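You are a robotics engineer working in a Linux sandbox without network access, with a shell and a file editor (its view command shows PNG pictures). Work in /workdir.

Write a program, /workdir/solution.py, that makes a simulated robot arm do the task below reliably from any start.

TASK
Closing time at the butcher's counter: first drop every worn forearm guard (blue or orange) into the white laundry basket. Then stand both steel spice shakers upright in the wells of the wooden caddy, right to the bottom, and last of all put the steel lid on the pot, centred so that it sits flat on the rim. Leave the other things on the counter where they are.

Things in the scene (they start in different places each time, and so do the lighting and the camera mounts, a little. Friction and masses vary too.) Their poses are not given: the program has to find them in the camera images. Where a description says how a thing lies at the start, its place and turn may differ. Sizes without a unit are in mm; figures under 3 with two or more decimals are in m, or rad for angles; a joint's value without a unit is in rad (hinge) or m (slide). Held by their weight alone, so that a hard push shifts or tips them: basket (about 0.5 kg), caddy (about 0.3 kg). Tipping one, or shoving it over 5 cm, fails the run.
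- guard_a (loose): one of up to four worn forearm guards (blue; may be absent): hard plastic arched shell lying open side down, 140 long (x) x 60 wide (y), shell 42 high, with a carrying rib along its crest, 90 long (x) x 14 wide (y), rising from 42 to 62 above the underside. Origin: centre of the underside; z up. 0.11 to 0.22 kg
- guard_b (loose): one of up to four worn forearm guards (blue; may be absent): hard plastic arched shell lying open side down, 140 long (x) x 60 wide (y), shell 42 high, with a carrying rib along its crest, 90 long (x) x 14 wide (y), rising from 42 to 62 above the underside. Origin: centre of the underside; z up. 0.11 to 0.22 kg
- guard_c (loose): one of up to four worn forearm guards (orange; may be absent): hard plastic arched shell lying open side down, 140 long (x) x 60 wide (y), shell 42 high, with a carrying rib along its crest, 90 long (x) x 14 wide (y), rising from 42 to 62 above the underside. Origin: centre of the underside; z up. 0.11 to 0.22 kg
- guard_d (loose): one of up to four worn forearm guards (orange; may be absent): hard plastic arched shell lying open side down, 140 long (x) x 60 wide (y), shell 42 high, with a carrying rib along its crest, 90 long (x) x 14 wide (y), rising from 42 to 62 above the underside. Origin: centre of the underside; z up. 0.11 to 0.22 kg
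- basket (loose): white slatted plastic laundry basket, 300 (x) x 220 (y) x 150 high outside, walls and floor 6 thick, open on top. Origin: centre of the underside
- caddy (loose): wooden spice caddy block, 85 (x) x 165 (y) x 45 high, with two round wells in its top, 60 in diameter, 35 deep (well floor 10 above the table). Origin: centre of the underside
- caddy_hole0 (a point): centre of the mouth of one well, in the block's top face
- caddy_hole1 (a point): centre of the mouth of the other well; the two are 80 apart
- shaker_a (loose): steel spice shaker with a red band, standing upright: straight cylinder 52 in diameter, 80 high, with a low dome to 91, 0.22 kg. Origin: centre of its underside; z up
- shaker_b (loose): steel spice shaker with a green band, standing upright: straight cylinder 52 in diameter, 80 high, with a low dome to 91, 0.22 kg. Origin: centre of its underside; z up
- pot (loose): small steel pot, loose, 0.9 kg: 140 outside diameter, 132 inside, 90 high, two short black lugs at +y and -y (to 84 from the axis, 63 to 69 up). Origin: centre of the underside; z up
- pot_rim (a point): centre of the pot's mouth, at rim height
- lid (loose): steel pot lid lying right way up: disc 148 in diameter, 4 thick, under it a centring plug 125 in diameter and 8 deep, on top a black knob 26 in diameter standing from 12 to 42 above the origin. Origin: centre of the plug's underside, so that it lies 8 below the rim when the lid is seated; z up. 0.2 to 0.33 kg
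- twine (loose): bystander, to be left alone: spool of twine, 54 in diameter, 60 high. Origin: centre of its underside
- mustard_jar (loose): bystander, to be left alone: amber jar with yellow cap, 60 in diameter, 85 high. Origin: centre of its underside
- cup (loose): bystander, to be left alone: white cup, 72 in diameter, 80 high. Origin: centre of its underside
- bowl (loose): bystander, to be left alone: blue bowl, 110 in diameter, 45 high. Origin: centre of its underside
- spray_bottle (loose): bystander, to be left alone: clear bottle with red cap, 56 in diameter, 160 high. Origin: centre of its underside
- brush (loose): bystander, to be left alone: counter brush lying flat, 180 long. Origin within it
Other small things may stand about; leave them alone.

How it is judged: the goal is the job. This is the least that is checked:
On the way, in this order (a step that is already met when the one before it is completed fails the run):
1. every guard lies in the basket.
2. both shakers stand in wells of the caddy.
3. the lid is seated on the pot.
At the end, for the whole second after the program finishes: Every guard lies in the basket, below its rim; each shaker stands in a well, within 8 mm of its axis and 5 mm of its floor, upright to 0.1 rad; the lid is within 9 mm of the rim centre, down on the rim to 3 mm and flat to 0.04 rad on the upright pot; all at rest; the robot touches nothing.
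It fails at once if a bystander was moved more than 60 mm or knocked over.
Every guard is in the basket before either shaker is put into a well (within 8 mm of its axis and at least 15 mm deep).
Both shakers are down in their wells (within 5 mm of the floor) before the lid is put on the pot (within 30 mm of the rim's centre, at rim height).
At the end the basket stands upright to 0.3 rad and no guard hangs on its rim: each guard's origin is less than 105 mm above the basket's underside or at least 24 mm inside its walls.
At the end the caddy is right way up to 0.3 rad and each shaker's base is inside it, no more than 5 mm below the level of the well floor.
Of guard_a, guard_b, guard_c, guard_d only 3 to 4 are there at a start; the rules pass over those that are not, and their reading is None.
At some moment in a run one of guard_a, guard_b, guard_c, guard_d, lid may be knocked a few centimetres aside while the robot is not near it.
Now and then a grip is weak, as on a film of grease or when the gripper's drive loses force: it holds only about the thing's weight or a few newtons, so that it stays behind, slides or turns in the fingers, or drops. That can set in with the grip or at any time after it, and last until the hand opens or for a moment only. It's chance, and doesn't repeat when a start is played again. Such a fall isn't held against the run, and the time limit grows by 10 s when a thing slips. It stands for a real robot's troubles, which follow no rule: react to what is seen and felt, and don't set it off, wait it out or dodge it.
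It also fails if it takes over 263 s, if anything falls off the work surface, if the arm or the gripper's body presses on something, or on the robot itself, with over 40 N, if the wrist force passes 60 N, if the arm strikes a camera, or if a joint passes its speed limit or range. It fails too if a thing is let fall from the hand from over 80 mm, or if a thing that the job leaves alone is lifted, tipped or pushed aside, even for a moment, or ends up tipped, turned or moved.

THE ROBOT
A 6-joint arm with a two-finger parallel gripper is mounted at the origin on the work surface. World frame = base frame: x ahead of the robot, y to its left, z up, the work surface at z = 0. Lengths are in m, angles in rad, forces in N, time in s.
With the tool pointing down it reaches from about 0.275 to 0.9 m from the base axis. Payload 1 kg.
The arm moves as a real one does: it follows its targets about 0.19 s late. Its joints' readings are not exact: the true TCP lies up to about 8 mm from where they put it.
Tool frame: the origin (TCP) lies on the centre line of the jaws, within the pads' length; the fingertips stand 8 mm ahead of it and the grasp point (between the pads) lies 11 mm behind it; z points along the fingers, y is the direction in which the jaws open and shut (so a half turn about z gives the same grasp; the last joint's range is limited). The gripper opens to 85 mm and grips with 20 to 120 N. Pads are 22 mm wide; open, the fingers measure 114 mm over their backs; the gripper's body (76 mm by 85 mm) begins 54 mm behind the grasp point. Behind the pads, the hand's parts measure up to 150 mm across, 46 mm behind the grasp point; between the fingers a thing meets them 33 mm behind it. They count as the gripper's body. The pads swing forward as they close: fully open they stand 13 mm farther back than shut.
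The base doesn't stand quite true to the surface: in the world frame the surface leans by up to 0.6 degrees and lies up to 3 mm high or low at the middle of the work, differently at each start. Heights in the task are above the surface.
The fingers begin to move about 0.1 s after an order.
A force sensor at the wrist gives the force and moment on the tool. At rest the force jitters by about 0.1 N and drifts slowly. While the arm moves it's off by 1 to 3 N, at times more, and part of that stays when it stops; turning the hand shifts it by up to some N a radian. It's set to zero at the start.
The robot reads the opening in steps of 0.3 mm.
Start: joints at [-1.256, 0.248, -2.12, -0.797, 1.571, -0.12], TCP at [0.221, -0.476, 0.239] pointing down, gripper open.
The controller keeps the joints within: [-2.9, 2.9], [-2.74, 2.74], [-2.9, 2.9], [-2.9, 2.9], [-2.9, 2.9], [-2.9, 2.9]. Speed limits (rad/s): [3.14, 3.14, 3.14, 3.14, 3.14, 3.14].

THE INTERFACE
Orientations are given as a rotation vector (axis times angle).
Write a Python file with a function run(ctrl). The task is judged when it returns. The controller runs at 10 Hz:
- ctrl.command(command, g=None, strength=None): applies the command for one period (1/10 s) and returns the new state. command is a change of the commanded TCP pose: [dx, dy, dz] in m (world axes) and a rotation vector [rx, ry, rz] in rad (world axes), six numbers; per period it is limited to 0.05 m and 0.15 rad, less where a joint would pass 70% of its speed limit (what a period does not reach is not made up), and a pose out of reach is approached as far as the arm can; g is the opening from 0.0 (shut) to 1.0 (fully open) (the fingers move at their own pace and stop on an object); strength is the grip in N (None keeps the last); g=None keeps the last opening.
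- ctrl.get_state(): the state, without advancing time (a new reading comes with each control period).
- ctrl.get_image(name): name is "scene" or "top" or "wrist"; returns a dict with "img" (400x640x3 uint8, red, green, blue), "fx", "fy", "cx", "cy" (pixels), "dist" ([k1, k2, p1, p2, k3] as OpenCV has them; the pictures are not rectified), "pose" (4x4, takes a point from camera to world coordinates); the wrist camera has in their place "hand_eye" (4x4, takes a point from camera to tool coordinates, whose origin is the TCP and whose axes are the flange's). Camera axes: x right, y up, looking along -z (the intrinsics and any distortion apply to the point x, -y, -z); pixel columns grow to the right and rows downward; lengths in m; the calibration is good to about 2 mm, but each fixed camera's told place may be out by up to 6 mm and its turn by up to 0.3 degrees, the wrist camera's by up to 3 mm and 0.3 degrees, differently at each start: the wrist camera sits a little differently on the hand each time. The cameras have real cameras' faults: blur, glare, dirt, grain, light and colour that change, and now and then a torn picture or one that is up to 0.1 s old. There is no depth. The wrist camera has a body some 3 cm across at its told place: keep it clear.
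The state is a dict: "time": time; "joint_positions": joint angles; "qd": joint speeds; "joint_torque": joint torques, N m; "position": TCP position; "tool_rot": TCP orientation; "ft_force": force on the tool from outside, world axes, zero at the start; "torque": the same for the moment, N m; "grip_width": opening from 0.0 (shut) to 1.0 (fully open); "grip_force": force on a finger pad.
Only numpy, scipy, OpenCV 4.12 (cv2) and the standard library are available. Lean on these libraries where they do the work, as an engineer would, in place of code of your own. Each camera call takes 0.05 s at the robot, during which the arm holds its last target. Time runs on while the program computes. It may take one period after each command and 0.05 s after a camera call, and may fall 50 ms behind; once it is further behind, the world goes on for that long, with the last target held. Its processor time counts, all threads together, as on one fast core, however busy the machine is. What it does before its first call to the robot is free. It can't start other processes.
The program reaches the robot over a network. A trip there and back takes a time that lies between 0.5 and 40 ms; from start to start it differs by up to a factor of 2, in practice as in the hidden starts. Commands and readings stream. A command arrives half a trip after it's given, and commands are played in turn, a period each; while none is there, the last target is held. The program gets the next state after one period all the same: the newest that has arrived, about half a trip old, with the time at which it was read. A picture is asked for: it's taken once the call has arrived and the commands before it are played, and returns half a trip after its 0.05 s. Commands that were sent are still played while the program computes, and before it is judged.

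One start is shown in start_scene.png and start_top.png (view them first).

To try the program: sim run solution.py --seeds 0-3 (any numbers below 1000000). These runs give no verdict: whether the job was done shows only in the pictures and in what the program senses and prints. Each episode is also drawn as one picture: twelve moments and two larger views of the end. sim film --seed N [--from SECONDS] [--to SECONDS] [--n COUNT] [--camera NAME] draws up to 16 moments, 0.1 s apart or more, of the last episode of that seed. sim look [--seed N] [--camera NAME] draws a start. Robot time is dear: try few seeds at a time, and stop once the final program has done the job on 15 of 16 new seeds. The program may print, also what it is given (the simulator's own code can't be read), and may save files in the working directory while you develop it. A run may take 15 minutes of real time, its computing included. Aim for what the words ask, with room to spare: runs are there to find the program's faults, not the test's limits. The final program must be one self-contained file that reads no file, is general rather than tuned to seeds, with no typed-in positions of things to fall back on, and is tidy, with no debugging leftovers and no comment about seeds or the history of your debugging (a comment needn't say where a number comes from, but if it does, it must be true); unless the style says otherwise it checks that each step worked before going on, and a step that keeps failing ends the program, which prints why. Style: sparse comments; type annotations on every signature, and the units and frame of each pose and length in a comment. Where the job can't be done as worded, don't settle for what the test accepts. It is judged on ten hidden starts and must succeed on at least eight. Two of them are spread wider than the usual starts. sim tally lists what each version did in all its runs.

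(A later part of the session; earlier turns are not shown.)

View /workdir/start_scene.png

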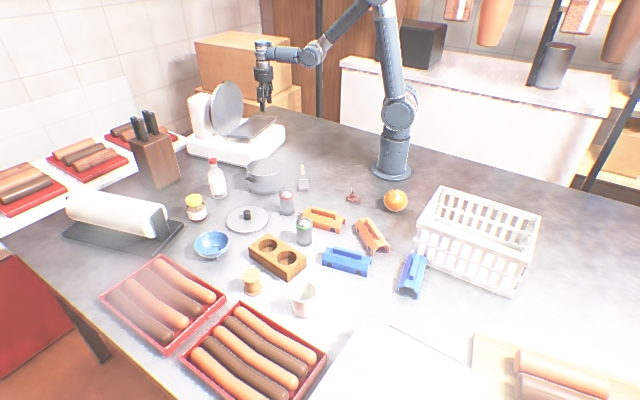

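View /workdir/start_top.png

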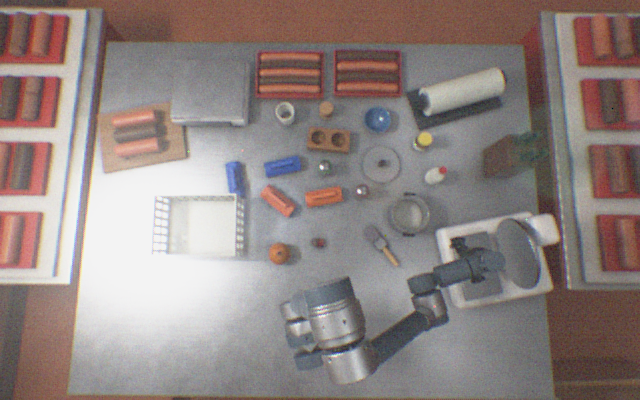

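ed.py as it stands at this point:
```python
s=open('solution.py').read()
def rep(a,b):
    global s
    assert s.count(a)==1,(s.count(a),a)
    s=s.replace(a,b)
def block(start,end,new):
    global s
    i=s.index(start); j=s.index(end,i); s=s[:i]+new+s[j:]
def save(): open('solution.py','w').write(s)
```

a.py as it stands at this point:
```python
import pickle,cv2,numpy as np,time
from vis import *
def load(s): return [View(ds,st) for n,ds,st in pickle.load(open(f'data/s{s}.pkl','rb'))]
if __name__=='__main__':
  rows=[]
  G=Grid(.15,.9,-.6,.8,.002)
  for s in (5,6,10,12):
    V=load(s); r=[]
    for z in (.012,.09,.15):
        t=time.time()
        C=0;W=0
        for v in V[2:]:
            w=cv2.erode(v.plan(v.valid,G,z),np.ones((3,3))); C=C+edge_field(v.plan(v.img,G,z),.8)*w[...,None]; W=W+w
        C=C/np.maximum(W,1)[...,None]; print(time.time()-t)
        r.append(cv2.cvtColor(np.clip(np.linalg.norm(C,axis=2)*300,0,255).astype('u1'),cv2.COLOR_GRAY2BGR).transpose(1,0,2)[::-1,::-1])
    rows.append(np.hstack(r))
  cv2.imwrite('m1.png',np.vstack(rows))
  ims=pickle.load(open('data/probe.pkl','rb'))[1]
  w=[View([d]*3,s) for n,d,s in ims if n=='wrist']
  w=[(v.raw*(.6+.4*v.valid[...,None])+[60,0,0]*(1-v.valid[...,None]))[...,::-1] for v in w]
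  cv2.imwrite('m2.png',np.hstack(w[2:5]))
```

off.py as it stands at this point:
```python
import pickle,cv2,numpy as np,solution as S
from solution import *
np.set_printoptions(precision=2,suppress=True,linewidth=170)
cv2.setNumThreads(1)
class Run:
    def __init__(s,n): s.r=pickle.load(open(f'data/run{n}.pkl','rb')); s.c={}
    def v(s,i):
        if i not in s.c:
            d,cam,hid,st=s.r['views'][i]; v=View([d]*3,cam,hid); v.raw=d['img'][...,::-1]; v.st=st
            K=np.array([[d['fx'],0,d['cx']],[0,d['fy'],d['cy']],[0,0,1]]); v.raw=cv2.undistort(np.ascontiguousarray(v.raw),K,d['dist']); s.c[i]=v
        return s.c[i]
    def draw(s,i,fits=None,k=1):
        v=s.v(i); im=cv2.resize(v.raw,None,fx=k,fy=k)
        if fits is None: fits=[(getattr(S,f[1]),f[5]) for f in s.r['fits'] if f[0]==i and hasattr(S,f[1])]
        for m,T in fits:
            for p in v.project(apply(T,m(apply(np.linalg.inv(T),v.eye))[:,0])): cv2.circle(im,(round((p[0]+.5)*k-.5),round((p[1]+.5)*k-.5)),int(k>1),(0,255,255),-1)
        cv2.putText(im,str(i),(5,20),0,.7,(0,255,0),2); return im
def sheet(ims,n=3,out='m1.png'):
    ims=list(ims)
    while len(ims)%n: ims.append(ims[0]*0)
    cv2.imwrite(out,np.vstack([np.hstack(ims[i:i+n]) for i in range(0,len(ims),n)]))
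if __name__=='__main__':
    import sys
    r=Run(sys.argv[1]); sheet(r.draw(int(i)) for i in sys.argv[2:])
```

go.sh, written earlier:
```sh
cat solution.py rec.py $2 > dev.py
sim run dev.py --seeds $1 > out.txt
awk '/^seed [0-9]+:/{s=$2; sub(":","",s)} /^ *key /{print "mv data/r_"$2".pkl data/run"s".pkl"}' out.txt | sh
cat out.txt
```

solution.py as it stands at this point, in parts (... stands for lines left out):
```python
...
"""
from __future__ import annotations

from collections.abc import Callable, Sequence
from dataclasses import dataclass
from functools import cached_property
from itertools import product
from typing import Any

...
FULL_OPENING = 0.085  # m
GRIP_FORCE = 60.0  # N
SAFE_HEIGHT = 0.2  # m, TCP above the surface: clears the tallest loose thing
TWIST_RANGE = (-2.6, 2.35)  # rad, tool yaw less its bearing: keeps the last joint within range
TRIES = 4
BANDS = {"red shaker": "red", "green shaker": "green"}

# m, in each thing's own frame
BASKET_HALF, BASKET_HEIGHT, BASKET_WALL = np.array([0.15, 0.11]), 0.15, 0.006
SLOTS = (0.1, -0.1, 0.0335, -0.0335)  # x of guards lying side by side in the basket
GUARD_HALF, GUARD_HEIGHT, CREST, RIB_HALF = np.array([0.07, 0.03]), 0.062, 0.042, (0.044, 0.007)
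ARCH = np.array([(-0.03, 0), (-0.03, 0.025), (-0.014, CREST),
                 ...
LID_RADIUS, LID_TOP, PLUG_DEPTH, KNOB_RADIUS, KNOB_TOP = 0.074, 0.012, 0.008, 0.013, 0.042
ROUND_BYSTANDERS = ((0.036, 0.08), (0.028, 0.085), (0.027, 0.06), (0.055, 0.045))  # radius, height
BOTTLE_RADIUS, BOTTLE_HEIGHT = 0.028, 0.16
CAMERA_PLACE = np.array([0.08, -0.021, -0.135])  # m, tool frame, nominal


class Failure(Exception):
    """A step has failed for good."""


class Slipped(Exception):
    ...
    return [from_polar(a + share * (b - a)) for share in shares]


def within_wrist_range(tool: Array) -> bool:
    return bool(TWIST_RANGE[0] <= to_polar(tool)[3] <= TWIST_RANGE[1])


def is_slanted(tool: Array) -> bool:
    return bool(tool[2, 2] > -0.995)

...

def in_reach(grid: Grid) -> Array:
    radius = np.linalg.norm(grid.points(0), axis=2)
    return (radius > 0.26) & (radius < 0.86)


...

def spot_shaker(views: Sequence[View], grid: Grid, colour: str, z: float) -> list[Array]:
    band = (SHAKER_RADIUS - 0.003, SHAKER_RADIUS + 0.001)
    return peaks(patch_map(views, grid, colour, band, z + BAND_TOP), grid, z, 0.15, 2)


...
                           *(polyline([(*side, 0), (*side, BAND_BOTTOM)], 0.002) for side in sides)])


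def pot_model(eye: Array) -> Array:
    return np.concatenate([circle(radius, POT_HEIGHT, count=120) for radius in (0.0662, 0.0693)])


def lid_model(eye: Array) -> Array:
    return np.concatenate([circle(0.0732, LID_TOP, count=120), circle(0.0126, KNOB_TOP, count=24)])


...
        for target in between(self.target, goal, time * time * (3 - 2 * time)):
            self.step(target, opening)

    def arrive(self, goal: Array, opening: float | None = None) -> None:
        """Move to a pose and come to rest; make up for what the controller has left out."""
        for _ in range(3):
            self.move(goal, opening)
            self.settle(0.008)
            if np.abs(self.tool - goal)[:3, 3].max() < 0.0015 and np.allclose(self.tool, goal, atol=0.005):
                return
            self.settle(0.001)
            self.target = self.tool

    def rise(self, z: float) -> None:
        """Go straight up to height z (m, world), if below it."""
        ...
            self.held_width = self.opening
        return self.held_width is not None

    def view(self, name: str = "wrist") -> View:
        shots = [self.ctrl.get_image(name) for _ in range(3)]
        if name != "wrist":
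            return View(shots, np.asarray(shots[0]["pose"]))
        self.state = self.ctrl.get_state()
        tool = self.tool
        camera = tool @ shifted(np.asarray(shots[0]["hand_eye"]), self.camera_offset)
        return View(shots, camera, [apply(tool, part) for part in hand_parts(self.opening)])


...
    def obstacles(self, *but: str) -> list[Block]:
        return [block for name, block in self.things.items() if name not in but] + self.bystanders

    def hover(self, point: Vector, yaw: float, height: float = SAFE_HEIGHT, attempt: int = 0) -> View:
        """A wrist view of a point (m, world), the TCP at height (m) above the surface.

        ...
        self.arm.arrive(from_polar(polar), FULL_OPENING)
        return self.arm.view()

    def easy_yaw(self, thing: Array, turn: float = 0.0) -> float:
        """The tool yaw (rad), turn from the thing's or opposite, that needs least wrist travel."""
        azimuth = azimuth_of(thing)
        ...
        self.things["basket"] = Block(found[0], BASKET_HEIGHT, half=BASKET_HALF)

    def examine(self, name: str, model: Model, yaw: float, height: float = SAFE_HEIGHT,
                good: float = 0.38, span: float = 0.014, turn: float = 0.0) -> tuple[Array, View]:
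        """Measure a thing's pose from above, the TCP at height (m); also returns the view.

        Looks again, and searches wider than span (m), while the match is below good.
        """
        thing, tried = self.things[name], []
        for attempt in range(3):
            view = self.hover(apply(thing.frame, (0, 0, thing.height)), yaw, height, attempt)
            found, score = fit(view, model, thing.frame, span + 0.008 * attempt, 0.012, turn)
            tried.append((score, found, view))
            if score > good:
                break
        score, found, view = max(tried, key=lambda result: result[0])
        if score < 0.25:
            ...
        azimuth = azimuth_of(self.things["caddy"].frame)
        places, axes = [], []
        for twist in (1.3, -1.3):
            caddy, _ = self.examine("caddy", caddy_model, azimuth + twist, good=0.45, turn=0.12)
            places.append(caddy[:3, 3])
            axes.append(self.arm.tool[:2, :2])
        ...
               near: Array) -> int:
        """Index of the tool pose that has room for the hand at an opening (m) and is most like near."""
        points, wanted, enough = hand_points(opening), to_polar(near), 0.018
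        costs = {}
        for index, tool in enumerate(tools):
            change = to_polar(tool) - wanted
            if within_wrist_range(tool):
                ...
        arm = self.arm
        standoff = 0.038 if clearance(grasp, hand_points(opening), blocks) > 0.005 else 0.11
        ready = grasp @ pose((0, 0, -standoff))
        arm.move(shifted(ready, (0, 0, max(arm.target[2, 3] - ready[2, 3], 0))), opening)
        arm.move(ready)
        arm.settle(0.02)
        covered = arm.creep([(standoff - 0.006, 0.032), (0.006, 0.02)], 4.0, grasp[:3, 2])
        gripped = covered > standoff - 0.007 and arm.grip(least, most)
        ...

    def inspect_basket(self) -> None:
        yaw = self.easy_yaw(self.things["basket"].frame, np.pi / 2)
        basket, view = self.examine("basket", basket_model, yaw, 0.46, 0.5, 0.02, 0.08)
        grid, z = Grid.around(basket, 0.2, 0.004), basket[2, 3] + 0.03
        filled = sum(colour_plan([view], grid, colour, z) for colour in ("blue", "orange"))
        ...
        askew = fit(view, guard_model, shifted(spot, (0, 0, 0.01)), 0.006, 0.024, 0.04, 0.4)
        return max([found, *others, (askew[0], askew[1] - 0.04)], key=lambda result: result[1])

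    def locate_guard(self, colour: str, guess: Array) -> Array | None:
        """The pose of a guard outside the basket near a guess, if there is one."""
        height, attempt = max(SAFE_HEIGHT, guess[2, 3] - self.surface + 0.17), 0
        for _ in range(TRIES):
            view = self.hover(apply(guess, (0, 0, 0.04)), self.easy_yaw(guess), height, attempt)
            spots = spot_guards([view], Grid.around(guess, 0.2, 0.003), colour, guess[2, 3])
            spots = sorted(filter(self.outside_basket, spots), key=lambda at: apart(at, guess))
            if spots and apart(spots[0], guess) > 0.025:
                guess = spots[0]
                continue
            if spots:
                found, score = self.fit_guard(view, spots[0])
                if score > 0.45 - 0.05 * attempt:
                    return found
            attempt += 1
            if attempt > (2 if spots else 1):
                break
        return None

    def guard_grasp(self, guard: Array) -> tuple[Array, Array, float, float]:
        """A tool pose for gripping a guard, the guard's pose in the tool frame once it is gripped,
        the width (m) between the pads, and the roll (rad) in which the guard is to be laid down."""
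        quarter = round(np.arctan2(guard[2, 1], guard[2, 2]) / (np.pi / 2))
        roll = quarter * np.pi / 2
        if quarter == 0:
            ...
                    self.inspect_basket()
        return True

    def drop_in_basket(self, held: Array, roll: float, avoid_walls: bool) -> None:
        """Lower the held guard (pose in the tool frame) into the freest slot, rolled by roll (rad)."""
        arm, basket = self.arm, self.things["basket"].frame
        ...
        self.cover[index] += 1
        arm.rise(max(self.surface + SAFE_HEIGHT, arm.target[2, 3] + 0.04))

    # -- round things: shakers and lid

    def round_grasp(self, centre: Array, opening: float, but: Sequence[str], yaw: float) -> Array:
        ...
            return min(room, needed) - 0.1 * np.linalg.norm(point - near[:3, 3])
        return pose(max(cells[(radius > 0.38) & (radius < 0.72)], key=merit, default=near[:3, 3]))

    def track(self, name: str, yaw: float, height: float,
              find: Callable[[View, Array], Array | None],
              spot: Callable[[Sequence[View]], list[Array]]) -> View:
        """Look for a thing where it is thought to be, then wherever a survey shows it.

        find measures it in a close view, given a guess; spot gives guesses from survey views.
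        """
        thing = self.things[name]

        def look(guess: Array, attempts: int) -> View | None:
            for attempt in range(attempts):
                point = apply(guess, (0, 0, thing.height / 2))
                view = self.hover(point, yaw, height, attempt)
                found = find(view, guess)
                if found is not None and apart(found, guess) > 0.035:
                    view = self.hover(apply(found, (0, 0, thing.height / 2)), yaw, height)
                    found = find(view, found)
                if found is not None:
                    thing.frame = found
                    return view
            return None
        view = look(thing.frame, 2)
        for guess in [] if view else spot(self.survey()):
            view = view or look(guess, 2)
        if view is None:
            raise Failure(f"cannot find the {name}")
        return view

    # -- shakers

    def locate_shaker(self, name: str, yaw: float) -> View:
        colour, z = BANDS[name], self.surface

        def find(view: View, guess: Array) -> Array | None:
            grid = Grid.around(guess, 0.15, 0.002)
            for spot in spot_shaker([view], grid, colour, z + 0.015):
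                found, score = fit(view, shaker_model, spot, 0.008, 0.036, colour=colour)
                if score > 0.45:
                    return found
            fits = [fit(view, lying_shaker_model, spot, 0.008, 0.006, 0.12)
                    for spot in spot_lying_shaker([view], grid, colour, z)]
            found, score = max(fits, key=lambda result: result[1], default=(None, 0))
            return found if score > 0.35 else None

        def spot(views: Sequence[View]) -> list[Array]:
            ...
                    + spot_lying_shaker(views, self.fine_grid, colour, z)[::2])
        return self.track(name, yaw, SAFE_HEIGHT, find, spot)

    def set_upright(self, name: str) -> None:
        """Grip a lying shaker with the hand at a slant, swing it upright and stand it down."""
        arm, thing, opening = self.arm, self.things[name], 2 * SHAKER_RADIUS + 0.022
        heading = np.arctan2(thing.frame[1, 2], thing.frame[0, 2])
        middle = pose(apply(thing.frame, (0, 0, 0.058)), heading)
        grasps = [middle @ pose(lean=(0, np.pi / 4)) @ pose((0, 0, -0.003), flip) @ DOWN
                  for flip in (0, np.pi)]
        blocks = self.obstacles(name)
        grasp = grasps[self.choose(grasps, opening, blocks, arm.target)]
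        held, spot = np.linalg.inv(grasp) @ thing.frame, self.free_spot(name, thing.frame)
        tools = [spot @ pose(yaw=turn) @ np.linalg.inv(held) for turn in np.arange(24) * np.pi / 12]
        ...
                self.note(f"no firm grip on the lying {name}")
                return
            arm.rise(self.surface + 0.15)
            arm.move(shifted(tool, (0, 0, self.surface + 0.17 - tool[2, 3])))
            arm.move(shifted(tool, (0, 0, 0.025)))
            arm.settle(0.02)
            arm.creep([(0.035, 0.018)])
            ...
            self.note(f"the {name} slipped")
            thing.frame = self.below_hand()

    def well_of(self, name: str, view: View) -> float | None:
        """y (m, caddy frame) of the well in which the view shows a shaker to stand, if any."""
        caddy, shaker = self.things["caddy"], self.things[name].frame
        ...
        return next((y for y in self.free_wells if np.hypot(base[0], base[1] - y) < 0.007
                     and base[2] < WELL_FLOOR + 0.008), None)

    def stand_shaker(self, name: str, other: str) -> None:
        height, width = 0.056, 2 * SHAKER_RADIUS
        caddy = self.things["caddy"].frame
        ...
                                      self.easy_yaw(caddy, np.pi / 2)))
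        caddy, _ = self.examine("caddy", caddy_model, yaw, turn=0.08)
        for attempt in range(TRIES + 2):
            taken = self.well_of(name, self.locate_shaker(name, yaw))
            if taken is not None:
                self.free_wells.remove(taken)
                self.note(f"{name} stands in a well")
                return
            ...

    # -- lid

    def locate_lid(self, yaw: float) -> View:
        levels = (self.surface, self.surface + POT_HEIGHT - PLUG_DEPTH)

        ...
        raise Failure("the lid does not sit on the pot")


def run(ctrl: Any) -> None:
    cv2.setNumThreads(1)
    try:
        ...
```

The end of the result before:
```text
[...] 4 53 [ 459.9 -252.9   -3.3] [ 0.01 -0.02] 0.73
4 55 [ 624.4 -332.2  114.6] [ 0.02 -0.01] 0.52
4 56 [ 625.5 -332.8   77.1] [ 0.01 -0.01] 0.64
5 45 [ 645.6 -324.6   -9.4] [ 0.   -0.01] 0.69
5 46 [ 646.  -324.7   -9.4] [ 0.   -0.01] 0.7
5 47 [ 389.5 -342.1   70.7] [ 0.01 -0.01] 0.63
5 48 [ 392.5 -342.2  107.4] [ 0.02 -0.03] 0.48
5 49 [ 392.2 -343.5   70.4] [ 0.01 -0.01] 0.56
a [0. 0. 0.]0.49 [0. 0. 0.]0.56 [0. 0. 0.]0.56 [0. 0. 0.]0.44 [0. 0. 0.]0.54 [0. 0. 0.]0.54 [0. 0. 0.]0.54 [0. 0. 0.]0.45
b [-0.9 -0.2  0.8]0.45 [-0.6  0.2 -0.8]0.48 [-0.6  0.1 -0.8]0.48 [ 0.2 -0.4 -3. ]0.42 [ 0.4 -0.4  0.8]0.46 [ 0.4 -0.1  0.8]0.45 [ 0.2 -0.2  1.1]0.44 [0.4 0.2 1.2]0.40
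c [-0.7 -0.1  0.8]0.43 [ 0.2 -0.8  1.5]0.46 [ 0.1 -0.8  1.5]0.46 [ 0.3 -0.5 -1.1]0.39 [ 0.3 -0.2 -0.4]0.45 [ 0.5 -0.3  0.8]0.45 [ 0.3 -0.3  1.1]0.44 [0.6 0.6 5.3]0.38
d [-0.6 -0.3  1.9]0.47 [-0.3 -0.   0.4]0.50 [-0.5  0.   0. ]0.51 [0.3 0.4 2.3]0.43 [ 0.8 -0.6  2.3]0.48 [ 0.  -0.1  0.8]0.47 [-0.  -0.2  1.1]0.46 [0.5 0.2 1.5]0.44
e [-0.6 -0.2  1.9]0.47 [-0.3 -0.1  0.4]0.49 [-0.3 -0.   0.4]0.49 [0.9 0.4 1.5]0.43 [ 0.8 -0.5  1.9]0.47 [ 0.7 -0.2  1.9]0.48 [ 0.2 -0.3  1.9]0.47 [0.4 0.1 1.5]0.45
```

```bash
cd /workdir; python3 - <<'E'
from ed import *
rep('''CAMERA_PLACE = np.array([0.08, -0.021, -0.135])  # m, tool frame, nominal
''','''
CAMERA_PLACE = np.array([0.08, -0.021, -0.135])  # m, tool frame, nominal
# m, fitted to the arm's own joint and TCP readings
SHOULDER_HEIGHT, UPPER_ARM, FOREARM = 0.2957, 0.4142, 0.3346
WRIST_OFFSET, WRIST_LINK, TOOL_LENGTH = 0.0629, 0.1859, 0.2188
''')
block('def within_wrist_range','def is_slanted','''def wrist_link(tool: Array) -> Array:
    """Points (m, world) along the link from the fourth joint to the fifth, at a tool pose."""
    fifth = apply(tool, (0, 0, -TOOL_LENGTH))
    bearing = np.arctan2(fifth[1], fifth[0]) - np.arcsin(WRIST_OFFSET / np.hypot(*fifth[:2]))
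    along = np.cross(tool[:3, 2], (-np.sin(bearing), np.cos(bearing), 0))
    return fifth + np.outer(np.linspace(-WRIST_LINK, 0, 4), along / np.linalg.norm(along))


def reachable(tool: Array) -> bool:
    """Whether the elbow and the wrist joints stay within their ranges at a tool pose."""
    if np.hypot(*apply(tool, (0, 0, -TOOL_LENGTH))[:2]) < 2 * WRIST_OFFSET:
        return False
    fourth, *_, fifth = wrist_link(tool)
    link = (fifth - fourth) / WRIST_LINK
    out, out_fifth = (np.sqrt(max(p[0] ** 2 + p[1] ** 2 - WRIST_OFFSET ** 2, 0)) for p in (fourth, fifth))
    up = fourth[2] - SHOULDER_HEIGHT
    bend = (out ** 2 + up ** 2 - UPPER_ARM ** 2 - FOREARM ** 2) / (2 * UPPER_ARM * FOREARM)
    elbow = np.arccos(np.clip(bend, -1, 1))
    forearm = np.arctan2(out, up) + np.arctan2(UPPER_ARM * np.sin(elbow), FOREARM + UPPER_ARM * bend)
    pitch = np.arctan2(out_fifth - out, fifth[2] - fourth[2]) - forearm
    turn = np.arccos(np.clip(tool[:3, 0] @ link, -1, 1))
    return bool(0.2 < elbow < 2.85 and abs(pitch) < 2.75 and turn < 2.75
                and TWIST_RANGE[0] <= to_polar(tool)[3] <= TWIST_RANGE[1])


''')
rep("SLOTS = (0.1, -0.1, 0.0335, -0.0335)","SLOTS = (0.034, -0.034, -0.104, 0.104)")
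block('def pot_model','def lid_model','''def pot_model(eye: Array) -> Array:
    radii = np.linspace(0.0658, 0.0697, 4)  # the rounded rim shows edges all across its width
    return np.concatenate([circle(radius, POT_HEIGHT, count=120) for radius in radii])


''')
# arm
rep('''    def arrive(self, goal: Array, opening: float | None = None) -> None:
        """Move to a pose and come to rest; make up for what the controller has left out."""''','''    def arrive(self, goal: Array, opening: float | None = None) -> bool:
        """Come to rest at a pose, making up for what the controller leaves out; say if it got there."""''')
rep('''            if np.abs(self.tool - goal)[:3, 3].max() < 0.0015 and np.allclose(self.tool, goal, atol=0.005):
                return
            self.settle(0.001)
            self.target = self.tool
''','''            error = np.abs(self.tool - goal)
            if error[:3, 3].max() < 0.0015 and error.max() < 0.005:
                return True
            self.settle(0.001)
            self.target = self.tool
        return False
''')
rep('''    def view(self, name: str = "wrist") -> View:
''','''    def view(self, name: str = "wrist", hidden: Sequence[Array] = ()) -> View:
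        """A camera's view, less the fingers and the convex things hidden (corners: m, world)."""
''')
rep("return View(shots, camera, [apply(tool, part) for part in hand_parts(self.opening)])",
"""fingers = [apply(tool, part) for part in hand_parts(self.opening)]
        return View(shots, camera, [*fingers, *hidden])""")
block('    def hover(','    def easy_yaw','''    def hover(self, point: Vector, yaw: float, height: float = SAFE_HEIGHT, attempt: int = 0,
              hidden: Sequence[Array] = ()) -> View:
        """A wrist view of a point (m, world), the TCP at height (m) above the surface.

        Later attempts look from a little aside, to get round glare and dirt on the lens.
        """
        z = self.surface + height + 0.015 * attempt
        ahead = CAMERA_PLACE[0] - 0.2 * (z - CAMERA_PLACE[2] - point[2])
        aside = (0, 0.05, -0.05)[attempt % 3]
        goal = pose([*point[:2], z], yaw) @ pose((-ahead, CAMERA_PLACE[1] + aside, 0)) @ DOWN
        polar = to_polar(goal)
        polar[1], polar[3] = np.clip(polar[1], 0.29, 0.82), np.clip(polar[3], *TWIST_RANGE)
        self.arm.rise(self.surface + SAFE_HEIGHT)
        self.arm.arrive(from_polar(polar), FULL_OPENING)
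        return self.arm.view(hidden=hidden)

''')
rep('''        thing, tried = self.things[name], []
        for attempt in range(3):
            view = self.hover(apply(thing.frame, (0, 0, thing.height)), yaw, height, attempt)
''','''        thing, tried = self.things[name], []
        outline = np.concatenate([circle(SHAKER_RADIUS, z)[:, 0] for z in (0.035, BAND_TOP)])
        shakers = [apply(self.things[shaker].frame, outline) for shaker in BANDS
                   if apart(self.things[shaker].frame, thing.frame) < 0.15]
        for attempt in range(3):
            view = self.hover(apply(thing.frame, (0, 0, thing.height)), yaw, height, attempt, shakers)
''')
rep("good: float = 0.38, span","good: float = 0.5, span")
rep("azimuth + twist, good=0.45, turn","azimuth + twist, turn")
rep("yaw, 0.46, 0.5, 0.02, 0.08)","yaw, 0.46, span=0.02, turn=0.08)")
block('        costs = {}\n','    def pick(','''        costs = []
        for tool in tools:
            change = to_polar(tool) - wanted
            costs.append(0.001 * abs(change[3]) + 0.02 * np.linalg.norm(change[4:])
                         + 0.1 * apart(tool, near))
        blocks = [block for block in blocks if apart(block.frame, tools[0]) < 0.55]
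        best, best_merit = None, -np.inf
        for index in np.argsort(costs):
            if enough - costs[index] <= best_merit:
                break
            ready = tools[index] @ pose((0, 0, -0.04))
            if all(map(reachable, (tools[index], ready, shifted(ready, (0, 0, 0.15))))):
                wrist = clearance(pose(), wrist_link(tools[index]), blocks) - 0.06
                merit = min(clearance(tools[index], points, blocks), wrist, enough) - costs[index]
                if merit > best_merit:
                    best, best_merit = int(index), merit
        if best is None:
            raise Failure(f"no grasp at {tools[0][:3, 3].round(3)} is within reach")
        return best

''')
rep('''        arm.move(shifted(ready, (0, 0, max(arm.target[2, 3] - ready[2, 3], 0))), opening)
        arm.move(ready)
''','''        above = shifted(ready, (0, 0, max(arm.target[2, 3] - ready[2, 3], 0)))
        if not is_slanted(grasp):
            arm.move(above, opening)
        elif not arm.arrive(above, opening):
            return False
        arm.move(ready)
''')
block('    def locate_guard(','    def guard_grasp','''    def locate_guard(self, colour: str, guess: Array) -> Array | None:
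        """The pose of a guard outside the basket near a guess, if there is one."""
        close, attempt, wide = max(SAFE_HEIGHT, guess[2, 3] - self.surface + 0.17), 0, False
        for _ in range(TRIES + 1):
            height = WIDE_HEIGHT if wide else close
            view = self.hover(apply(guess, (0, 0, 0.04)), self.easy_yaw(guess), height, attempt)
            spots = spot_guards([view], Grid.around(guess, 0.3, 0.004), colour, guess[2, 3])
            spots = sorted(filter(self.outside_basket, spots), key=lambda at: apart(at, guess))
            if not spots and wide:
                break
            if spots and not wide and apart(spots[0], guess) < 0.025:
                found, score = self.fit_guard(view, spots[0])
                if score > 0.45 - 0.05 * attempt:
                    return found
                attempt += 1
                if attempt > 2:
                    break
            elif spots and wide and apart(spots[0], guess) < 0.025:
                attempt = min(attempt + 1, 2)
            guess, wide = spots[0] if spots else guess, not spots
        return None

''')
rep("TWIST_RANGE = (","WIDE_HEIGHT = 0.4  # m, TCP above the surface when looking for a thing that has gone astray\nTWIST_RANGE = (")
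block('    def drop_in_basket(','    # -- round things','''    def drop_in_basket(self, held: Array, roll: float, wary: bool) -> None:
        """Lower the held guard (pose in the tool frame) into the freest slot, rolled by roll (rad).

        If wary, or if the guard has shifted in the hand, the way is felt from above the rim.
        """
        arm, basket = self.arm, self.things["basket"].frame
        for index in np.argsort(np.maximum(self.cover, 0.15), kind="stable"):
            # Beside a wall the hand leans inward, to keep the knuckles clear of the rim.
            lean = -0.25 * np.sign(SLOTS[index]) * (abs(SLOTS[index]) > 0.05)
            place = (SLOTS[index], 0, BASKET_WALL + 0.01 + GUARD_HALF[1] * abs(lean))
            tools = [guard_resting(basket @ pose(place, yaw, (0, lean)), roll) @ np.linalg.inv(held)
                     for yaw in (np.pi / 2, -np.pi / 2)]
            twist = to_polar(arm.target)[3]
            release = min(filter(reachable, tools), default=None,
                          key=lambda tool: abs(to_polar(tool)[3] - twist))
            if release is None:
                continue
            above = shifted(release, (0, 0, BASKET_HEIGHT + 0.025))
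            arm.rise(above[2, 3])
            arm.move(above)
            arm.settle(0.1)
            now = self.in_hand(guard_model, held, 0.006)
            as_planned = now is not None and np.abs(now - held).max() < 0.005
            if as_planned and not wary:
                margin = 0.065 if self.cover[index] > 0.15 else 0.045
            else:
                margin = BASKET_HEIGHT
            arm.move(shifted(release, (0, 0, margin)))
            arm.settle(0.03)
            if margin - arm.creep([(margin, 0.03)], 4.0) < 0.06:
                arm.work_fingers(min(arm.opening + 0.02, FULL_OPENING))
                self.cover[index] += 1
                arm.rise(self.surface + SAFE_HEIGHT + 0.02)
                return
        raise Failure("the guard finds no room in the basket")

''')
block('    def track(','    def set_upright','''    def track(self, name: str, yaw: float, height: float,
              find: Callable[[View, Grid], Array | None]) -> None:
        """Measure a thing from height (m), where it is thought to be or else wherever it turns up.

        find gives its pose if a view shows it within a grid.
        """
        thing = self.things[name]

        def look(guess: Array, tcp_height: float, attempt: int) -> Array | None:
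            view = self.hover(apply(guess, (0, 0, thing.height / 2)), yaw, tcp_height, attempt)
            return find(view, Grid.around(guess, 0.7 * tcp_height, 0.002))

        def guesses() -> Iterator[Array | None]:
            yield look(thing.frame, WIDE_HEIGHT, 1)
            for view in self.survey():
                yield find(view, Grid.around(pose(view.eye), 0.34, 0.0025))

        found = look(thing.frame, height, 0)
        if found is None or apart(found, thing.frame) > 0.035:
            leads = (guess for guess in chain([found], guesses()) if guess is not None)
            looks = (look(guess, height, attempt) for guess in leads for attempt in range(3))
            found = next((close for close in looks if close is not None), None)
        if found is None:
            raise Failure(f"cannot find the {name}")
        thing.frame = found

    # -- shakers

    def locate_shaker(self, name: str, yaw: float) -> None:
        colour, z = BANDS[name], self.surface

        def find(view: View, grid: Grid) -> Array | None:
            for spot in spot_shaker([view], grid, colour, z + 0.015):
                found, score = fit(view, shaker_model, spot, 0.008, 0.036, colour=colour)
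                if score > 0.42:
                    return found
            fits = [fit(view, lying_shaker_model, spot, 0.008, 0.006, 0.12)
                    for spot in spot_lying_shaker([view], grid, colour, z)]
            found, score = max(fits, key=lambda result: result[1], default=(None, 0))
            return found if score > 0.42 else None
        self.track(name, yaw, SAFE_HEIGHT, find)

''')
rep("import Callable, Sequence","import Callable, Iterator, Sequence")
rep("import product","import chain, product")
rep("(radius > 0.26) & (radius < 0.86)","(radius > 0.26) & (radius < 0.85)")
rep("return peaks(patch_map(views, grid, colour, band, z + BAND_TOP), grid, z, 0.15, 2)",
"""score = patch_map(views, grid, colour, band, z + BAND_TOP)
    return peaks(score * in_reach(grid), grid, z, 0.12, 2)""")
rep('''        grasps = [middle @ pose(lean=(0, np.pi / 4)) @ pose((0, 0, -0.003), flip) @ DOWN
                  for flip in (0, np.pi)]
''','''        grasps = [middle @ pose(lean=(0, slant)) @ pose((0, 0, -0.003), flip) @ DOWN
                  for slant in (np.pi / 4, np.pi / 6, np.pi / 9) for flip in (0, np.pi)]
''')
rep("grasp = grasps[self.choose(grasps, opening, blocks, arm.target)]","grasp = grasps[self.choose(grasps, opening, blocks, grasps[0])]")
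rep('''            arm.move(shifted(tool, (0, 0, self.surface + 0.17 - tool[2, 3])))
''','''            if not arm.arrive(shifted(tool, (0, 0, 0.11))):
                raise Failure(f"cannot swing the {name} upright")
''')
block('    def well_of(','    def stand_shaker','''    def well_of(self, name: str) -> float | None:
        """y (m, caddy frame) of the free well at whose bottom a shaker stands, if any."""
        shaker = np.linalg.inv(self.things["caddy"].frame) @ self.things[name].frame
        if shaker[2, 2] < 0.99 or shaker[2, 3] > WELL_FLOOR + 0.009:
            return None
        return next((y for y in self.free_wells if apart(shaker, pose((0, y, 0))) < 0.02), None)

''')
rep('''            taken = self.well_of(name, self.locate_shaker(name, yaw))
''','''            self.locate_shaker(name, yaw)
            taken = self.well_of(name)
''')
block('    def locate_lid(','def run(ctrl: Any)','''    def locate_lid(self, yaw: float) -> None:
        levels = sorted((self.surface, self.surface + POT_HEIGHT - PLUG_DEPTH),
                        key=lambda z: abs(z - self.things["lid"].frame[2, 3]))

        def find(view: View, grid: Grid) -> Array | None:
            fits = []
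            for z in levels:
                fits += [fit(view, lid_model, spot, tilt=0.1) for spot in spot_lid([view], grid, z)[:1]]
                if fits and fits[-1][1] > 0.48:
                    return fits[-1][0]
            z = float(np.mean(levels))
            fits += [fit(view, lid_model, knob, 0.006, 0.05, tilt=0.6)
                     for knob in peaks(knob_map([view], grid, z), grid, z, 0.2, 2)]
            found, score = max(fits, key=lambda result: result[1], default=(None, 0))
            return found if score > 0.4 else None
        self.track("lid", yaw, SAFE_HEIGHT + 0.03, find)
        lid = self.things["lid"]
        if np.linalg.norm(lid.frame[:2, 2]) < 0.05:  # less than a lid with its plug on the rim
            lid.frame = pose(lid.frame[:3, 3])

    def measure_seat(self, yaw: float) -> Array:
        """The pose of a lid that sits on the pot."""
        pot, _ = self.examine("pot", pot_model, yaw, SAFE_HEIGHT + 0.03, good=0.35)
        return shifted(pot, (0, 0, POT_HEIGHT - PLUG_DEPTH))

    def close_pot(self) -> None:
        height, width = 0.025, 2 * KNOB_RADIUS
        yaw = azimuth_of(self.things["pot"].frame)
        seat = self.measure_seat(yaw)
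        for attempt in range(TRIES + 1):
            self.locate_lid(yaw)
            lid = self.things["lid"].frame
            if apart(lid, seat) < 0.005 and lid[2, 3] < seat[2, 3] + 0.004 and lid[2, 2] > 0.999:
                self.note("lid sits on the pot")
                return
            if attempt == TRIES:
                break
            if attempt and apart(lid, seat) > 0.12:
                seat = self.measure_seat(yaw)
            release = pose(seat[:3, 3] + (0, 0, height), yaw) @ DOWN
            self.transfer("lid", height, width, release, PLUG_DEPTH, lid_model)
        raise Failure("the lid does not sit on the pot")


''')
save()
E
python3 - <<'E'
from off import *
bad=0;n=0
for k in (3,4,5):
  for s,_,_ in Run(k).r['states'][::7]:
    T=pose(s['position']);T[:3,:3]=Rotation.from_rotvec(s['tool_rot']).as_matrix(); n+=1
    if not reachable(T): print(k,round(s['time'],1),s['joint_positions'],to_polar(T)[3])
E
time bash go.sh 4,13,14 hook2.py
```

```text
3 123.7 [-0.67  1.27 -2.41 -2.82  1.93 -0.39] 0.24917248918821766
3 124.4 [-0.66  1.28 -2.37 -2.8   1.92 -0.38] 0.2452240446158207
3 125.1 [-0.64  1.31 -2.3  -2.76  1.91 -0.36] 0.23776545372239033
4 83.9 [-0.44  1.02 -2.78 -2.89  1.94 -0.35] 0.15602230355154578
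4 84.6 [-0.46  1.13 -2.68 -2.9   1.97 -0.45] 0.2630889976041262
4 85.3 [-0.46  1.36 -2.47 -2.9   1.97 -0.46] 0.2799476331184749
4 86.0 [-0.44  1.37 -2.43 -2.88  1.96 -0.45] 0.2773337461545733
4 86.7 [-0.41  1.39 -2.35 -2.83  1.96 -0.42] 0.2660668402511597
4 87.4 [-0.41  1.4  -2.33 -2.81  1.94 -0.42] 0.2658586288697613
4 88.1 [-0.46  1.28 -2.52 -2.87  1.97 -0.46] 0.28272202054950046
4 141.1 [-0.26  0.89 -1.25  0.15  1.94 -2.75] 2.3852735076932383
4 141.8 [-0.26  0.78 -1.16  0.34  1.93 -2.74] 2.37716820277387
5 133.4 [-0.64  1.4  -2.42 -2.9   2.04 -0.54] 0.3599534913091236
5 134.1 [-0.64  1.45 -2.36 -2.9   2.04 -0.53] 0.3626576782072859
5 134.8 [-0.61  1.47 -2.29 -2.85  2.02 -0.51] 0.3497144953476039
5 135.5 [-0.6   1.47 -2.26 -2.83  2.01 -0.5 ] 0.34416313776246454
5 136.2 [-0.62  1.46 -2.31 -2.86  2.02 -0.51] 0.3504169441957221
5 136.9 [-0.65  1.25 -2.51 -2.83  2.04 -0.54] 0.3663582031178718
5 141.1 [-0.16  1.16 -2.17 -2.32  0.98 -2.43] 2.3534595658239095
5 141.8 [-0.16  1.18 -2.16 -2.34  0.98 -2.43] 2.352558901202789
5 142.5 [-0.16  1.22 -2.14 -2.35  0.98 -2.43] 2.352565374247927
5 143.2 [-0.16  1.24 -2.13 -2.36  0.98 -2.43] 2.3506206984364395
seed 4: ran (147.47 s, 7.44 s of it while the program computed)
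  peaks (forces smoothed over 0.04 s; joint_speed as a share of its limit): {'wrist_N': 11.86, 'joint_speed': 0.46}
  printed:
       by [((503, -438), 160), ((780, 165), 80), ((682, -455), 80), ((675, -455), 85), ((498, -430), 85), ((680, -465), 60), ((808, -110), 60), ((788, -235), 45)]
          v7 caddy 0.65 at [ 565.7 -141.2   -4.5] d [ 3.2  0.1 -4.5] up [0. 0.] 0.21s
          v8 caddy 0.67 at [ 562.  -140.3   -6.4] d [-3.6  0.9 -1.9] up [0. 0.] 0.19s
      21.7 s  cal [-0.018 -1.943  0.   ] surf -5.4
          v9 basket 0.60 at [361.5 361.3  -4.9] d [-2.5  1.3 -4.9] up [0. 0.] 0.38s
      24.7 s  cover [0. 0. 0. 0.]
          v10 guard 0.64 at [598.3 385.5  -7.3] d [ 2.3 -2.5 -1.9] up [0. 0.] 0.19s
          choose room 62 polar [-1.29 -0.    0.  ] off 0
          creep 38.0 of 38
       DROP guard 32.1917 [0.519 0.397 0.241]
      32.5 s  the orange guard slipped
          v11 basket 0.62 at [350.8 366.2  -5.2] d [-10.7   4.9  -0.4] up [0. 0.] 0.34s
      34.3 s  cover [0.68 0.25 0.   0.  ]
          v14 guard 0.65 at [538.7 165.9  -5.1] d [2.7 1.9 0.4] up [0. 0.] 0.14s
          choose room 52 polar [ 0.49 -0.   -0.  ] off 0
          creep 38.0 of 38
          v15 guard 0.45 at [330.5 263.1 190.2] d [ 1.1 -1.5 -3.4] up [0.05 0.24] 0.07s
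          creep 45.0 of 45
      52.1 s  orange guard dropped into the basket
          v16 guard 0.61 at [696.4  53.7  -7.7] d [ 0.4 -2.3 -2.3] up [0. 0.] 0.12s
          choose room 42 polar [-1.08 -0.    0.  ] off 0
          creep 38.0 of 38
          v17 guard 0.45 at [373.7 467.  194.2] d [ 0.3 -0.6  0.7] up [-0.05 -0.24] 0.07s
          creep 45.0 of 45
      65.9 s  blue guard dropped into the basket
          v18 basket 0.64 at [351.2 365.9  -5.2] d [ 0.4 -0.2  0. ] up [0. 0.] 0.26s
      67.8 s  cover [0.7  0.26 0.98 0.84]
      76.7 s  no guard is left outside the basket
          choose room 38 polar [-1.29 -0.    0.  ] off 0
          v24 caddy 0.68 at [ 563.9 -139.6   -7.9] d [ 1.8  0.7 -1.5] up [0. 0.] 0.18s
          v25 shaker 0.71 at [489.5  28.8  -3.9] d [ -0.5   2.8 -13.5] up [0. 0.] 0.03s
          choose room 74 polar [-1.52 -0.    0.  ] off 0
          creep 38.0 of 38
       DROP shaker 85.6917 [0.495 0.02  0.121]
      86.0 s  the red shaker slipped
          v26 shaker 0.13 at [457.7 -44.4 -29.8] d [-14.5   5.8 -39.4] up [0. 0.] 0.05s
          v26 lying_shaker 0.15 at [362.6 -57.7  30.7] d [ 4.2  2.5 10.1] up [0.99 0.13] 0.14s
          v26 lying_shaker 0.57 at [511.4 -39.1  20.9] d [1.4 1.1 0.4] up [-0.99 -0.11] 0.11s
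          choose room 22 polar [ 0.21  0.04 -0.35] off 1
          choose room 42 polar [ 1.31 -1.18  0.32] off 71
          creep 38.0 of 38
          creep 15.4 of 35
          v27 shaker 0.70 at [512.8   7.   -4.3] d [ -0.6   4.1 -13.9] up [0. 0.] 0.04s
          v28 caddy 0.68 at [ 564.  -140.    -7.9] d [ 0.1 -0.4 -0. ] up [0. 0.] 0.28s
          choose room 55 polar [-1.48 -0.    0.  ] off 0
          creep 38.0 of 38
          creep 61.1 of 72
          v29 shaker 0.71 at [ 559.4 -100.7    5.8] d [-0.4  1.5 -3.8] up [0. 0.] 0.04s
     120.9 s  red shaker stands in a well
          choose room 26 polar [-1.16 -0.    0.  ] off 0
          v30 caddy 0.61 at [ 563.9 -140.2   -6.8] d [-0.1 -0.2  1.1] up [0. 0.] 0.24s
          v31 shaker 0.71 at [ 445.6 -164.7   -4.7] d [ -1.4   4.3 -14.2] up [0. 0.] 0.04s
          choose room 33 polar [-1.11 -0.    0.  ] off 0
          creep 38.0 of 38
          creep 63.8 of 72
          v32 shaker 0.71 at [ 567.6 -180.8    5.4] d [-0.5  1.2 -4.1] up [0. 0.] 0.04s
     135.1 s  green shaker stands in a well
          v33 pot 0.46 at [ 620.  -332.5   -4.9] d [ 5.  -2.5 -4.9] up [0. 0.] 0.14s
          v34 lid 0.74 at [ 396.4 -313.6   -2.8] d [-0.1  0.4  2.6] up [ 0.01 -0.02] 0.25s
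          choose room 54 polar [ 0.18 -0.    0.  ] off 0
          creep 38.0 of 38
       DROP lid 144.6917 [ 0.554 -0.334  0.214]
     145.0 s  the lid slipped
          v35 lid 0.63 at [ 620.3 -332.5   76.2] d [-1.6 -0.7 -0.3] up [ 0.01 -0.02] 0.25s
     145.9 s  lid sits on the pot
    key 24441
seed 13: stopped at 103.72 s: the arm or the gripper's body pressed on something with over 40 N (arm forearm on table_c0) (103.72 s, 5.28 s of it while the program computed)
  peaks (forces smoothed over 0.04 s; joint_speed as a share of its limit): {'wrist_N': 7.48, 'joint_speed': 0.42}
  printed:
       by [((582, -442), 160), ((755, 143), 80), ((238, 120), 80), ((672, -430), 80), ((665, -432), 85), ((747, 145), 85), ((768, -27), 85), ((778, -30), 60), ((785, -260), 45)]
          v7 caddy 0.65 at [611.6  19.7  -4.9] d [ 4.1  2.2 -4.9] up [0. 0.] 0.19s
          v8 caddy 0.67 at [603.5  18.7  -4.9] d [-8.1 -1.   0. ] up [0. 0.] 0.28s
      21.5 s  cal [-0.396 -4.232  0.   ] surf -4.9
          v9 basket 0.66 at [378.1 454.5  -3.4] d [-1.9 -1.5 -3.4] up [0. 0.] 0.30s
      24.4 s  cover [0. 0. 0. 0.]
          v10 guard 0.60 at [399.5 219.7  -2.6] d [ 3.5 -0.3  2.3] up [0. 0.] 0.20s
          choose room 17 polar [-0.29 -0.   -0.  ] off 12
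          creep 38.0 of 38
       DROP guard 32.0917 [0.395 0.264 0.243]
      32.4 s  the blue guard slipped
          v11 basket 0.66 at [378.4 453.8  -3.4] d [ 0.4 -0.7  0. ] up [0. 0.] 0.34s
      34.2 s  cover [0.4  0.   0.   0.46]
          v14 guard 0.63 at [415.2  74.1  -3.8] d [ 0.3 -3.3  1.1] up [0. 0.] 0.17s
          choose room 66 polar [-1.25 -0.    0.  ] off 0
          creep 38.0 of 38
          v15 guard 0.44 at [374.7 420.  189.3] d [-0.3  0.6  1.9] up [ 0. -0.] 0.05s
          creep 45.0 of 45
      51.2 s  blue guard dropped into the basket
          v16 guard 0.67 at [599.5 264.5  -4.9] d [ 3.5 -3.5  0. ] up [0. 0.] 0.12s
          choose room 82 polar [-1. -0.  0.] off 0
          creep 38.0 of 38
          v17 guard 0.41 at [367.6 350.7 195. ] d [-0.5  0.4  0. ] up [0.03 0.25] 0.05s
          creep 45.0 of 45
      63.3 s  orange guard dropped into the basket
          v20 basket 0.67 at [378.7 453.8  -3.4] d [0.2 0.  0. ] up [0. 0.] 0.50s
      69.3 s  cover [0.91 0.43 1.04 0.55]
      78.2 s  no guard is left outside the basket
          choose room 71 polar [ 1.49  0.   -0.  ] off 0
          v26 caddy 0.65 at [607.6  20.6  -4.5] d [4.1 2.  0.4] up [0. 0.] 0.24s
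          v27 shaker 0.72 at [459.3 -44.6  -2.3] d [ -0.7  -3.1 -12.4] up [0. 0.] 0.03s
          choose room 56 polar [ 1.68  0.   -0.  ] off 0
          creep 38.0 of 38
       DROP shaker 87.95 [ 0.468 -0.04   0.125]
      88.2 s  the red shaker slipped
          v28 shaker 0.11 at [465.6  -2.1  44.6] d [10.6  7.7 34.5] up [0. 0.] 0.03s
          v28 lying_shaker 0.21 at [344.  -34.6  20.8] d [  3.5 -16.8  -0.4] up [0.99 0.14] 0.13s
          v28 lying_shaker 0.49 at [496.6 -12.4  23.7] d [3.  5.5 2.6] up [-0.99 -0.17] 0.12s
          choose room 105 polar [ 0.22  0.06 -0.34] off 1
          choose room 34 polar [-2.34  0.86 -0.86] off 59
          creep 38.0 of 38
    key 25173
seed 14: ran (187.21 s, 7.97 s of it while the program computed)
  peaks (forces smoothed over 0.04 s; joint_speed as a share of its limit): {'wrist_N': 19.64, 'joint_speed': 0.45}
  printed:
       by [((465, -448), 160), ((235, 120), 80), ((775, 133), 80), ((672, -420), 85), ((462, -440), 85), ((752, -95), 60), ((680, -428), 60), ((778, -202), 45)]
          v7 caddy 0.67 at [ 597.1 -152.    -2.6] d [ 3.4 -3.2 -2.6] up [0. 0.] 0.21s
          v8 caddy 0.67 at [ 592.9 -148.7   -3.8] d [-4.3  3.2 -1.1] up [0. 0.] 0.19s
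      20.8 s  cal [ 1.089 -2.549  0.   ] surf -3.2
          v9 basket 0.64 at [393.  411.7  -8.3] d [ 1.  -4.3 -8.3] up [0. 0.] 0.32s
      24.1 s  cover [0. 0. 0. 0.]
          v10 guard 0.60 at [611.6 356.2  -6.6] d [-0.4  4.2 -3.4] up [0. 0.] 0.16s
          choose room 46 polar [ 1.01 -0.   -0.  ] off 0
          creep 38.0 of 38
       DROP guard 32.8 [0.547 0.394 0.237]
      33.1 s  the orange guard slipped
          v11 basket 0.61 at [392.8 410.1  -7.5] d [-0.2 -1.6  0.8] up [0. 0.] 0.29s
      34.9 s  cover [0. 0. 0. 0.]
          v13 guard 0.31 at [615.4 456.8   2. ] d [-6.3 -6.2  5.3] up [0. 0.] 0.18s
          v13 guard 0.53 at [618.7 482.   32. ] d [ 0.7  5.6 -3.4] up [ 0.28 -0.81] 0.18s
          v13 guard 0.29 at [630.4 460.8  25.3] d [  5.2  11.3 -10.1] up [-0.27  0.82] 0.18s
          v13 guard 0.35 at [615.2 492.2  29. ] d [-1.   8.9  2.2] up [ 0.32 -0.95] 0.12s
          v13 guard 0.31 at [620.1 430.1  19.3] d [ -7.  -12.5  -7.5] up [-0.32  0.95] 0.09s
          v13 guard 0.30 at [628.4 462.4  55.4] d [ 6.8 -0.6 -3.4] up [ 0. -0.] 0.16s
          v13 guard 0.40 at [617.5 466.   34.5] d [-4.1  3.  27.7] up [ 0.2  -0.14] 1.97s
          choose room 76 polar [-0.3   0.39  0.13] off 0
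          creep 38.0 of 38
          v14 guard 0.27 at [405.  465.9 213.8] d [4.  1.3 0.4] up [-0.14 -0.99] 0.05s
          creep 150.0 of 150
      56.9 s  orange guard dropped into the basket
          v15 guard 0.64 at [436.7 139.1  -5.8] d [ 0.7 -0.9 -2.6] up [0. 0.] 0.17s
          choose room 44 polar [-0.52 -0.    0.  ] off 0
          creep 38.0 of 38
          v16 guard 0.45 at [389.2 375.5 185.1] d [ 1.  -0.3  1.9] up [ 0. -0.] 0.08s
          creep 45.0 of 45
      69.5 s  blue guard dropped into the basket
          v17 guard 0.60 at [691.8  31.2  -5.5] d [ 3.8  3.2 -2.3] up [0. 0.] 0.19s
          choose room 42 polar [ 0.87 -0.   -0.  ] off 0
          creep 38.0 of 38
          v18 guard 0.43 at [378.3 307.4 191.2] d [-0.1  0.2  0.4] up [0.03 0.24] 0.07s
          creep 45.0 of 45
      84.5 s  blue guard dropped into the basket
          v19 guard 0.61 at [ 413.5 -159.1   -4.7] d [ 1.5  0.9 -1.5] up [0. 0.] 0.23s
          choose room 17 polar [ 0.03  0.12 -0.04] off 0
          creep 38.0 of 38
          v20 guard 0.44 at [409.5 512.2 191. ] d [ 1.7 -0.4  0.4] up [-0.03 -0.24] 0.08s
          creep 45.0 of 45
     102.5 s  orange guard dropped into the basket
          v21 basket 0.67 at [392.7 411.6  -8.6] d [-0.1  1.5 -1.1] up [0. 0.] 0.26s
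     104.4 s  cover [0.49 0.96 1.01 1.05]
     113.2 s  no guard is left outside the basket
          choose room 37 polar [-1.18 -0.    0.  ] off 0
          v27 caddy 0.68 at [ 595.5 -149.    -6. ] d [ 2.7 -0.3 -2.3] up [0. 0.] 0.20s
          v28 shaker 0.71 at [451.3 -78.1  -4.3] d [ -0.7   3.9 -16.1] up [0. 0.] 0.05s
          choose room 49 polar [-1.32 -0.    0.  ] off 0
          creep 38.0 of 38
       DROP shaker 122.025 [ 0.46  -0.083  0.123]
     122.3 s  the red shaker slipped
          v29 shaker 0.15 at [ 417.4 -115.5   -0.6] d [ -7.3   3.2 -12.4] up [0. 0.] 0.05s
          v29 lying_shaker 0.22 at [ 301.  -102.1   13. ] d [-1.2  4.6 -9.8] up [ 1.   -0.02] 0.14s
          v29 lying_shaker 0.61 at [ 457.8 -109.    20.9] d [ 2.7 -2.3 -1.9] up [-1.    0.05] 0.12s
          v30 shaker 0.13 at [ 407.1 -110.7  -10.7] d [ -2.7   8.4 -22.5] up [0. 0.] 0.05s
          v30 lying_shaker 0.19 at [ 305.3 -103.1   20.6] d [-0.1  5.9 -2.2] up [ 1.   -0.03] 0.14s
          v30 lying_shaker 0.64 at [ 458.4 -109.    21.3] d [ 0.   0.1 -1.5] up [-1.    0.04] 0.14s
          choose room 54 polar [ 0.21 -0.02 -0.35] off 1
          choose room 21 polar [ 1.81 -1.22 -0.  ] off 57
          creep 38.0 of 38
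          creep 19.2 of 35
          v31 shaker 0.71 at [ 458.  -103.6   -4. ] d [ -0.3   3.4 -15.8] up [0. 0.] 0.04s
          v32 caddy 0.69 at [ 595.6 -149.2   -5.3] d [ 0.  -0.2  0.8] up [0. 0.] 0.21s
          choose room 44 polar [-1.26 -0.    0.  ] off 0
          creep 38.0 of 38
          creep 59.7 of 72
          v33 shaker 0.71 at [ 600.2 -190.     6.9] d [-0.7  1.  -4.9] up [0. 0.] 0.03s
     159.8 s  red shaker stands in a well
          choose room 28 polar [-1.3 -0.   0. ] off 0
          v34 caddy 0.70 at [ 595.3 -150.1   -3. ] d [-0.3 -1.   2.3] up [0. 0.] 0.26s
          v35 shaker 0.71 at [569.5  39.2  -6.6] d [ -0.    3.7 -18.4] up [0. 0.] 0.04s
          choose room 72 polar [-1.56 -0.    0.  ] off 0
          creep 38.0 of 38
          creep 67.6 of 72
          v36 shaker 0.71 at [ 592.1 -110.9    5.8] d [ 0.1  1.4 -6. ] up [0. 0.] 0.03s
     174.6 s  green shaker stands in a well
          v37 pot 0.43 at [ 587.1 -339.    -3. ] d [ 4.6 -1.5 -3. ] up [0. 0.] 0.14s
          v38 lid 0.74 at [ 359.2 -302.4   -2.9] d [ 0.2 -0.9  0.4] up [0. 0.] 0.24s
          choose room 52 polar [ 0.17 -0.    0.  ] off 0
          creep 38.0 of 38
       DROP lid 184.25 [ 0.519 -0.335  0.2  ]
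     184.6 s  the lid slipped
          v39 lid 0.61 at [ 586.  -338.8   78.8] d [2.  0.5 0. ] up [-0.01 -0.01] 0.36s
     185.6 s  lid sits on the pot
    key 24200
seed 4 drawn, picture: /workdir/pics/film_22_4.png
seed 13 drawn, picture: /workdir/pics/film_22_13.png
seed 14 drawn, picture: /workdir/pics/film_22_14.png
3 run

real	5m4.231s
user	0m0.039s
sys	0m0.032s
```

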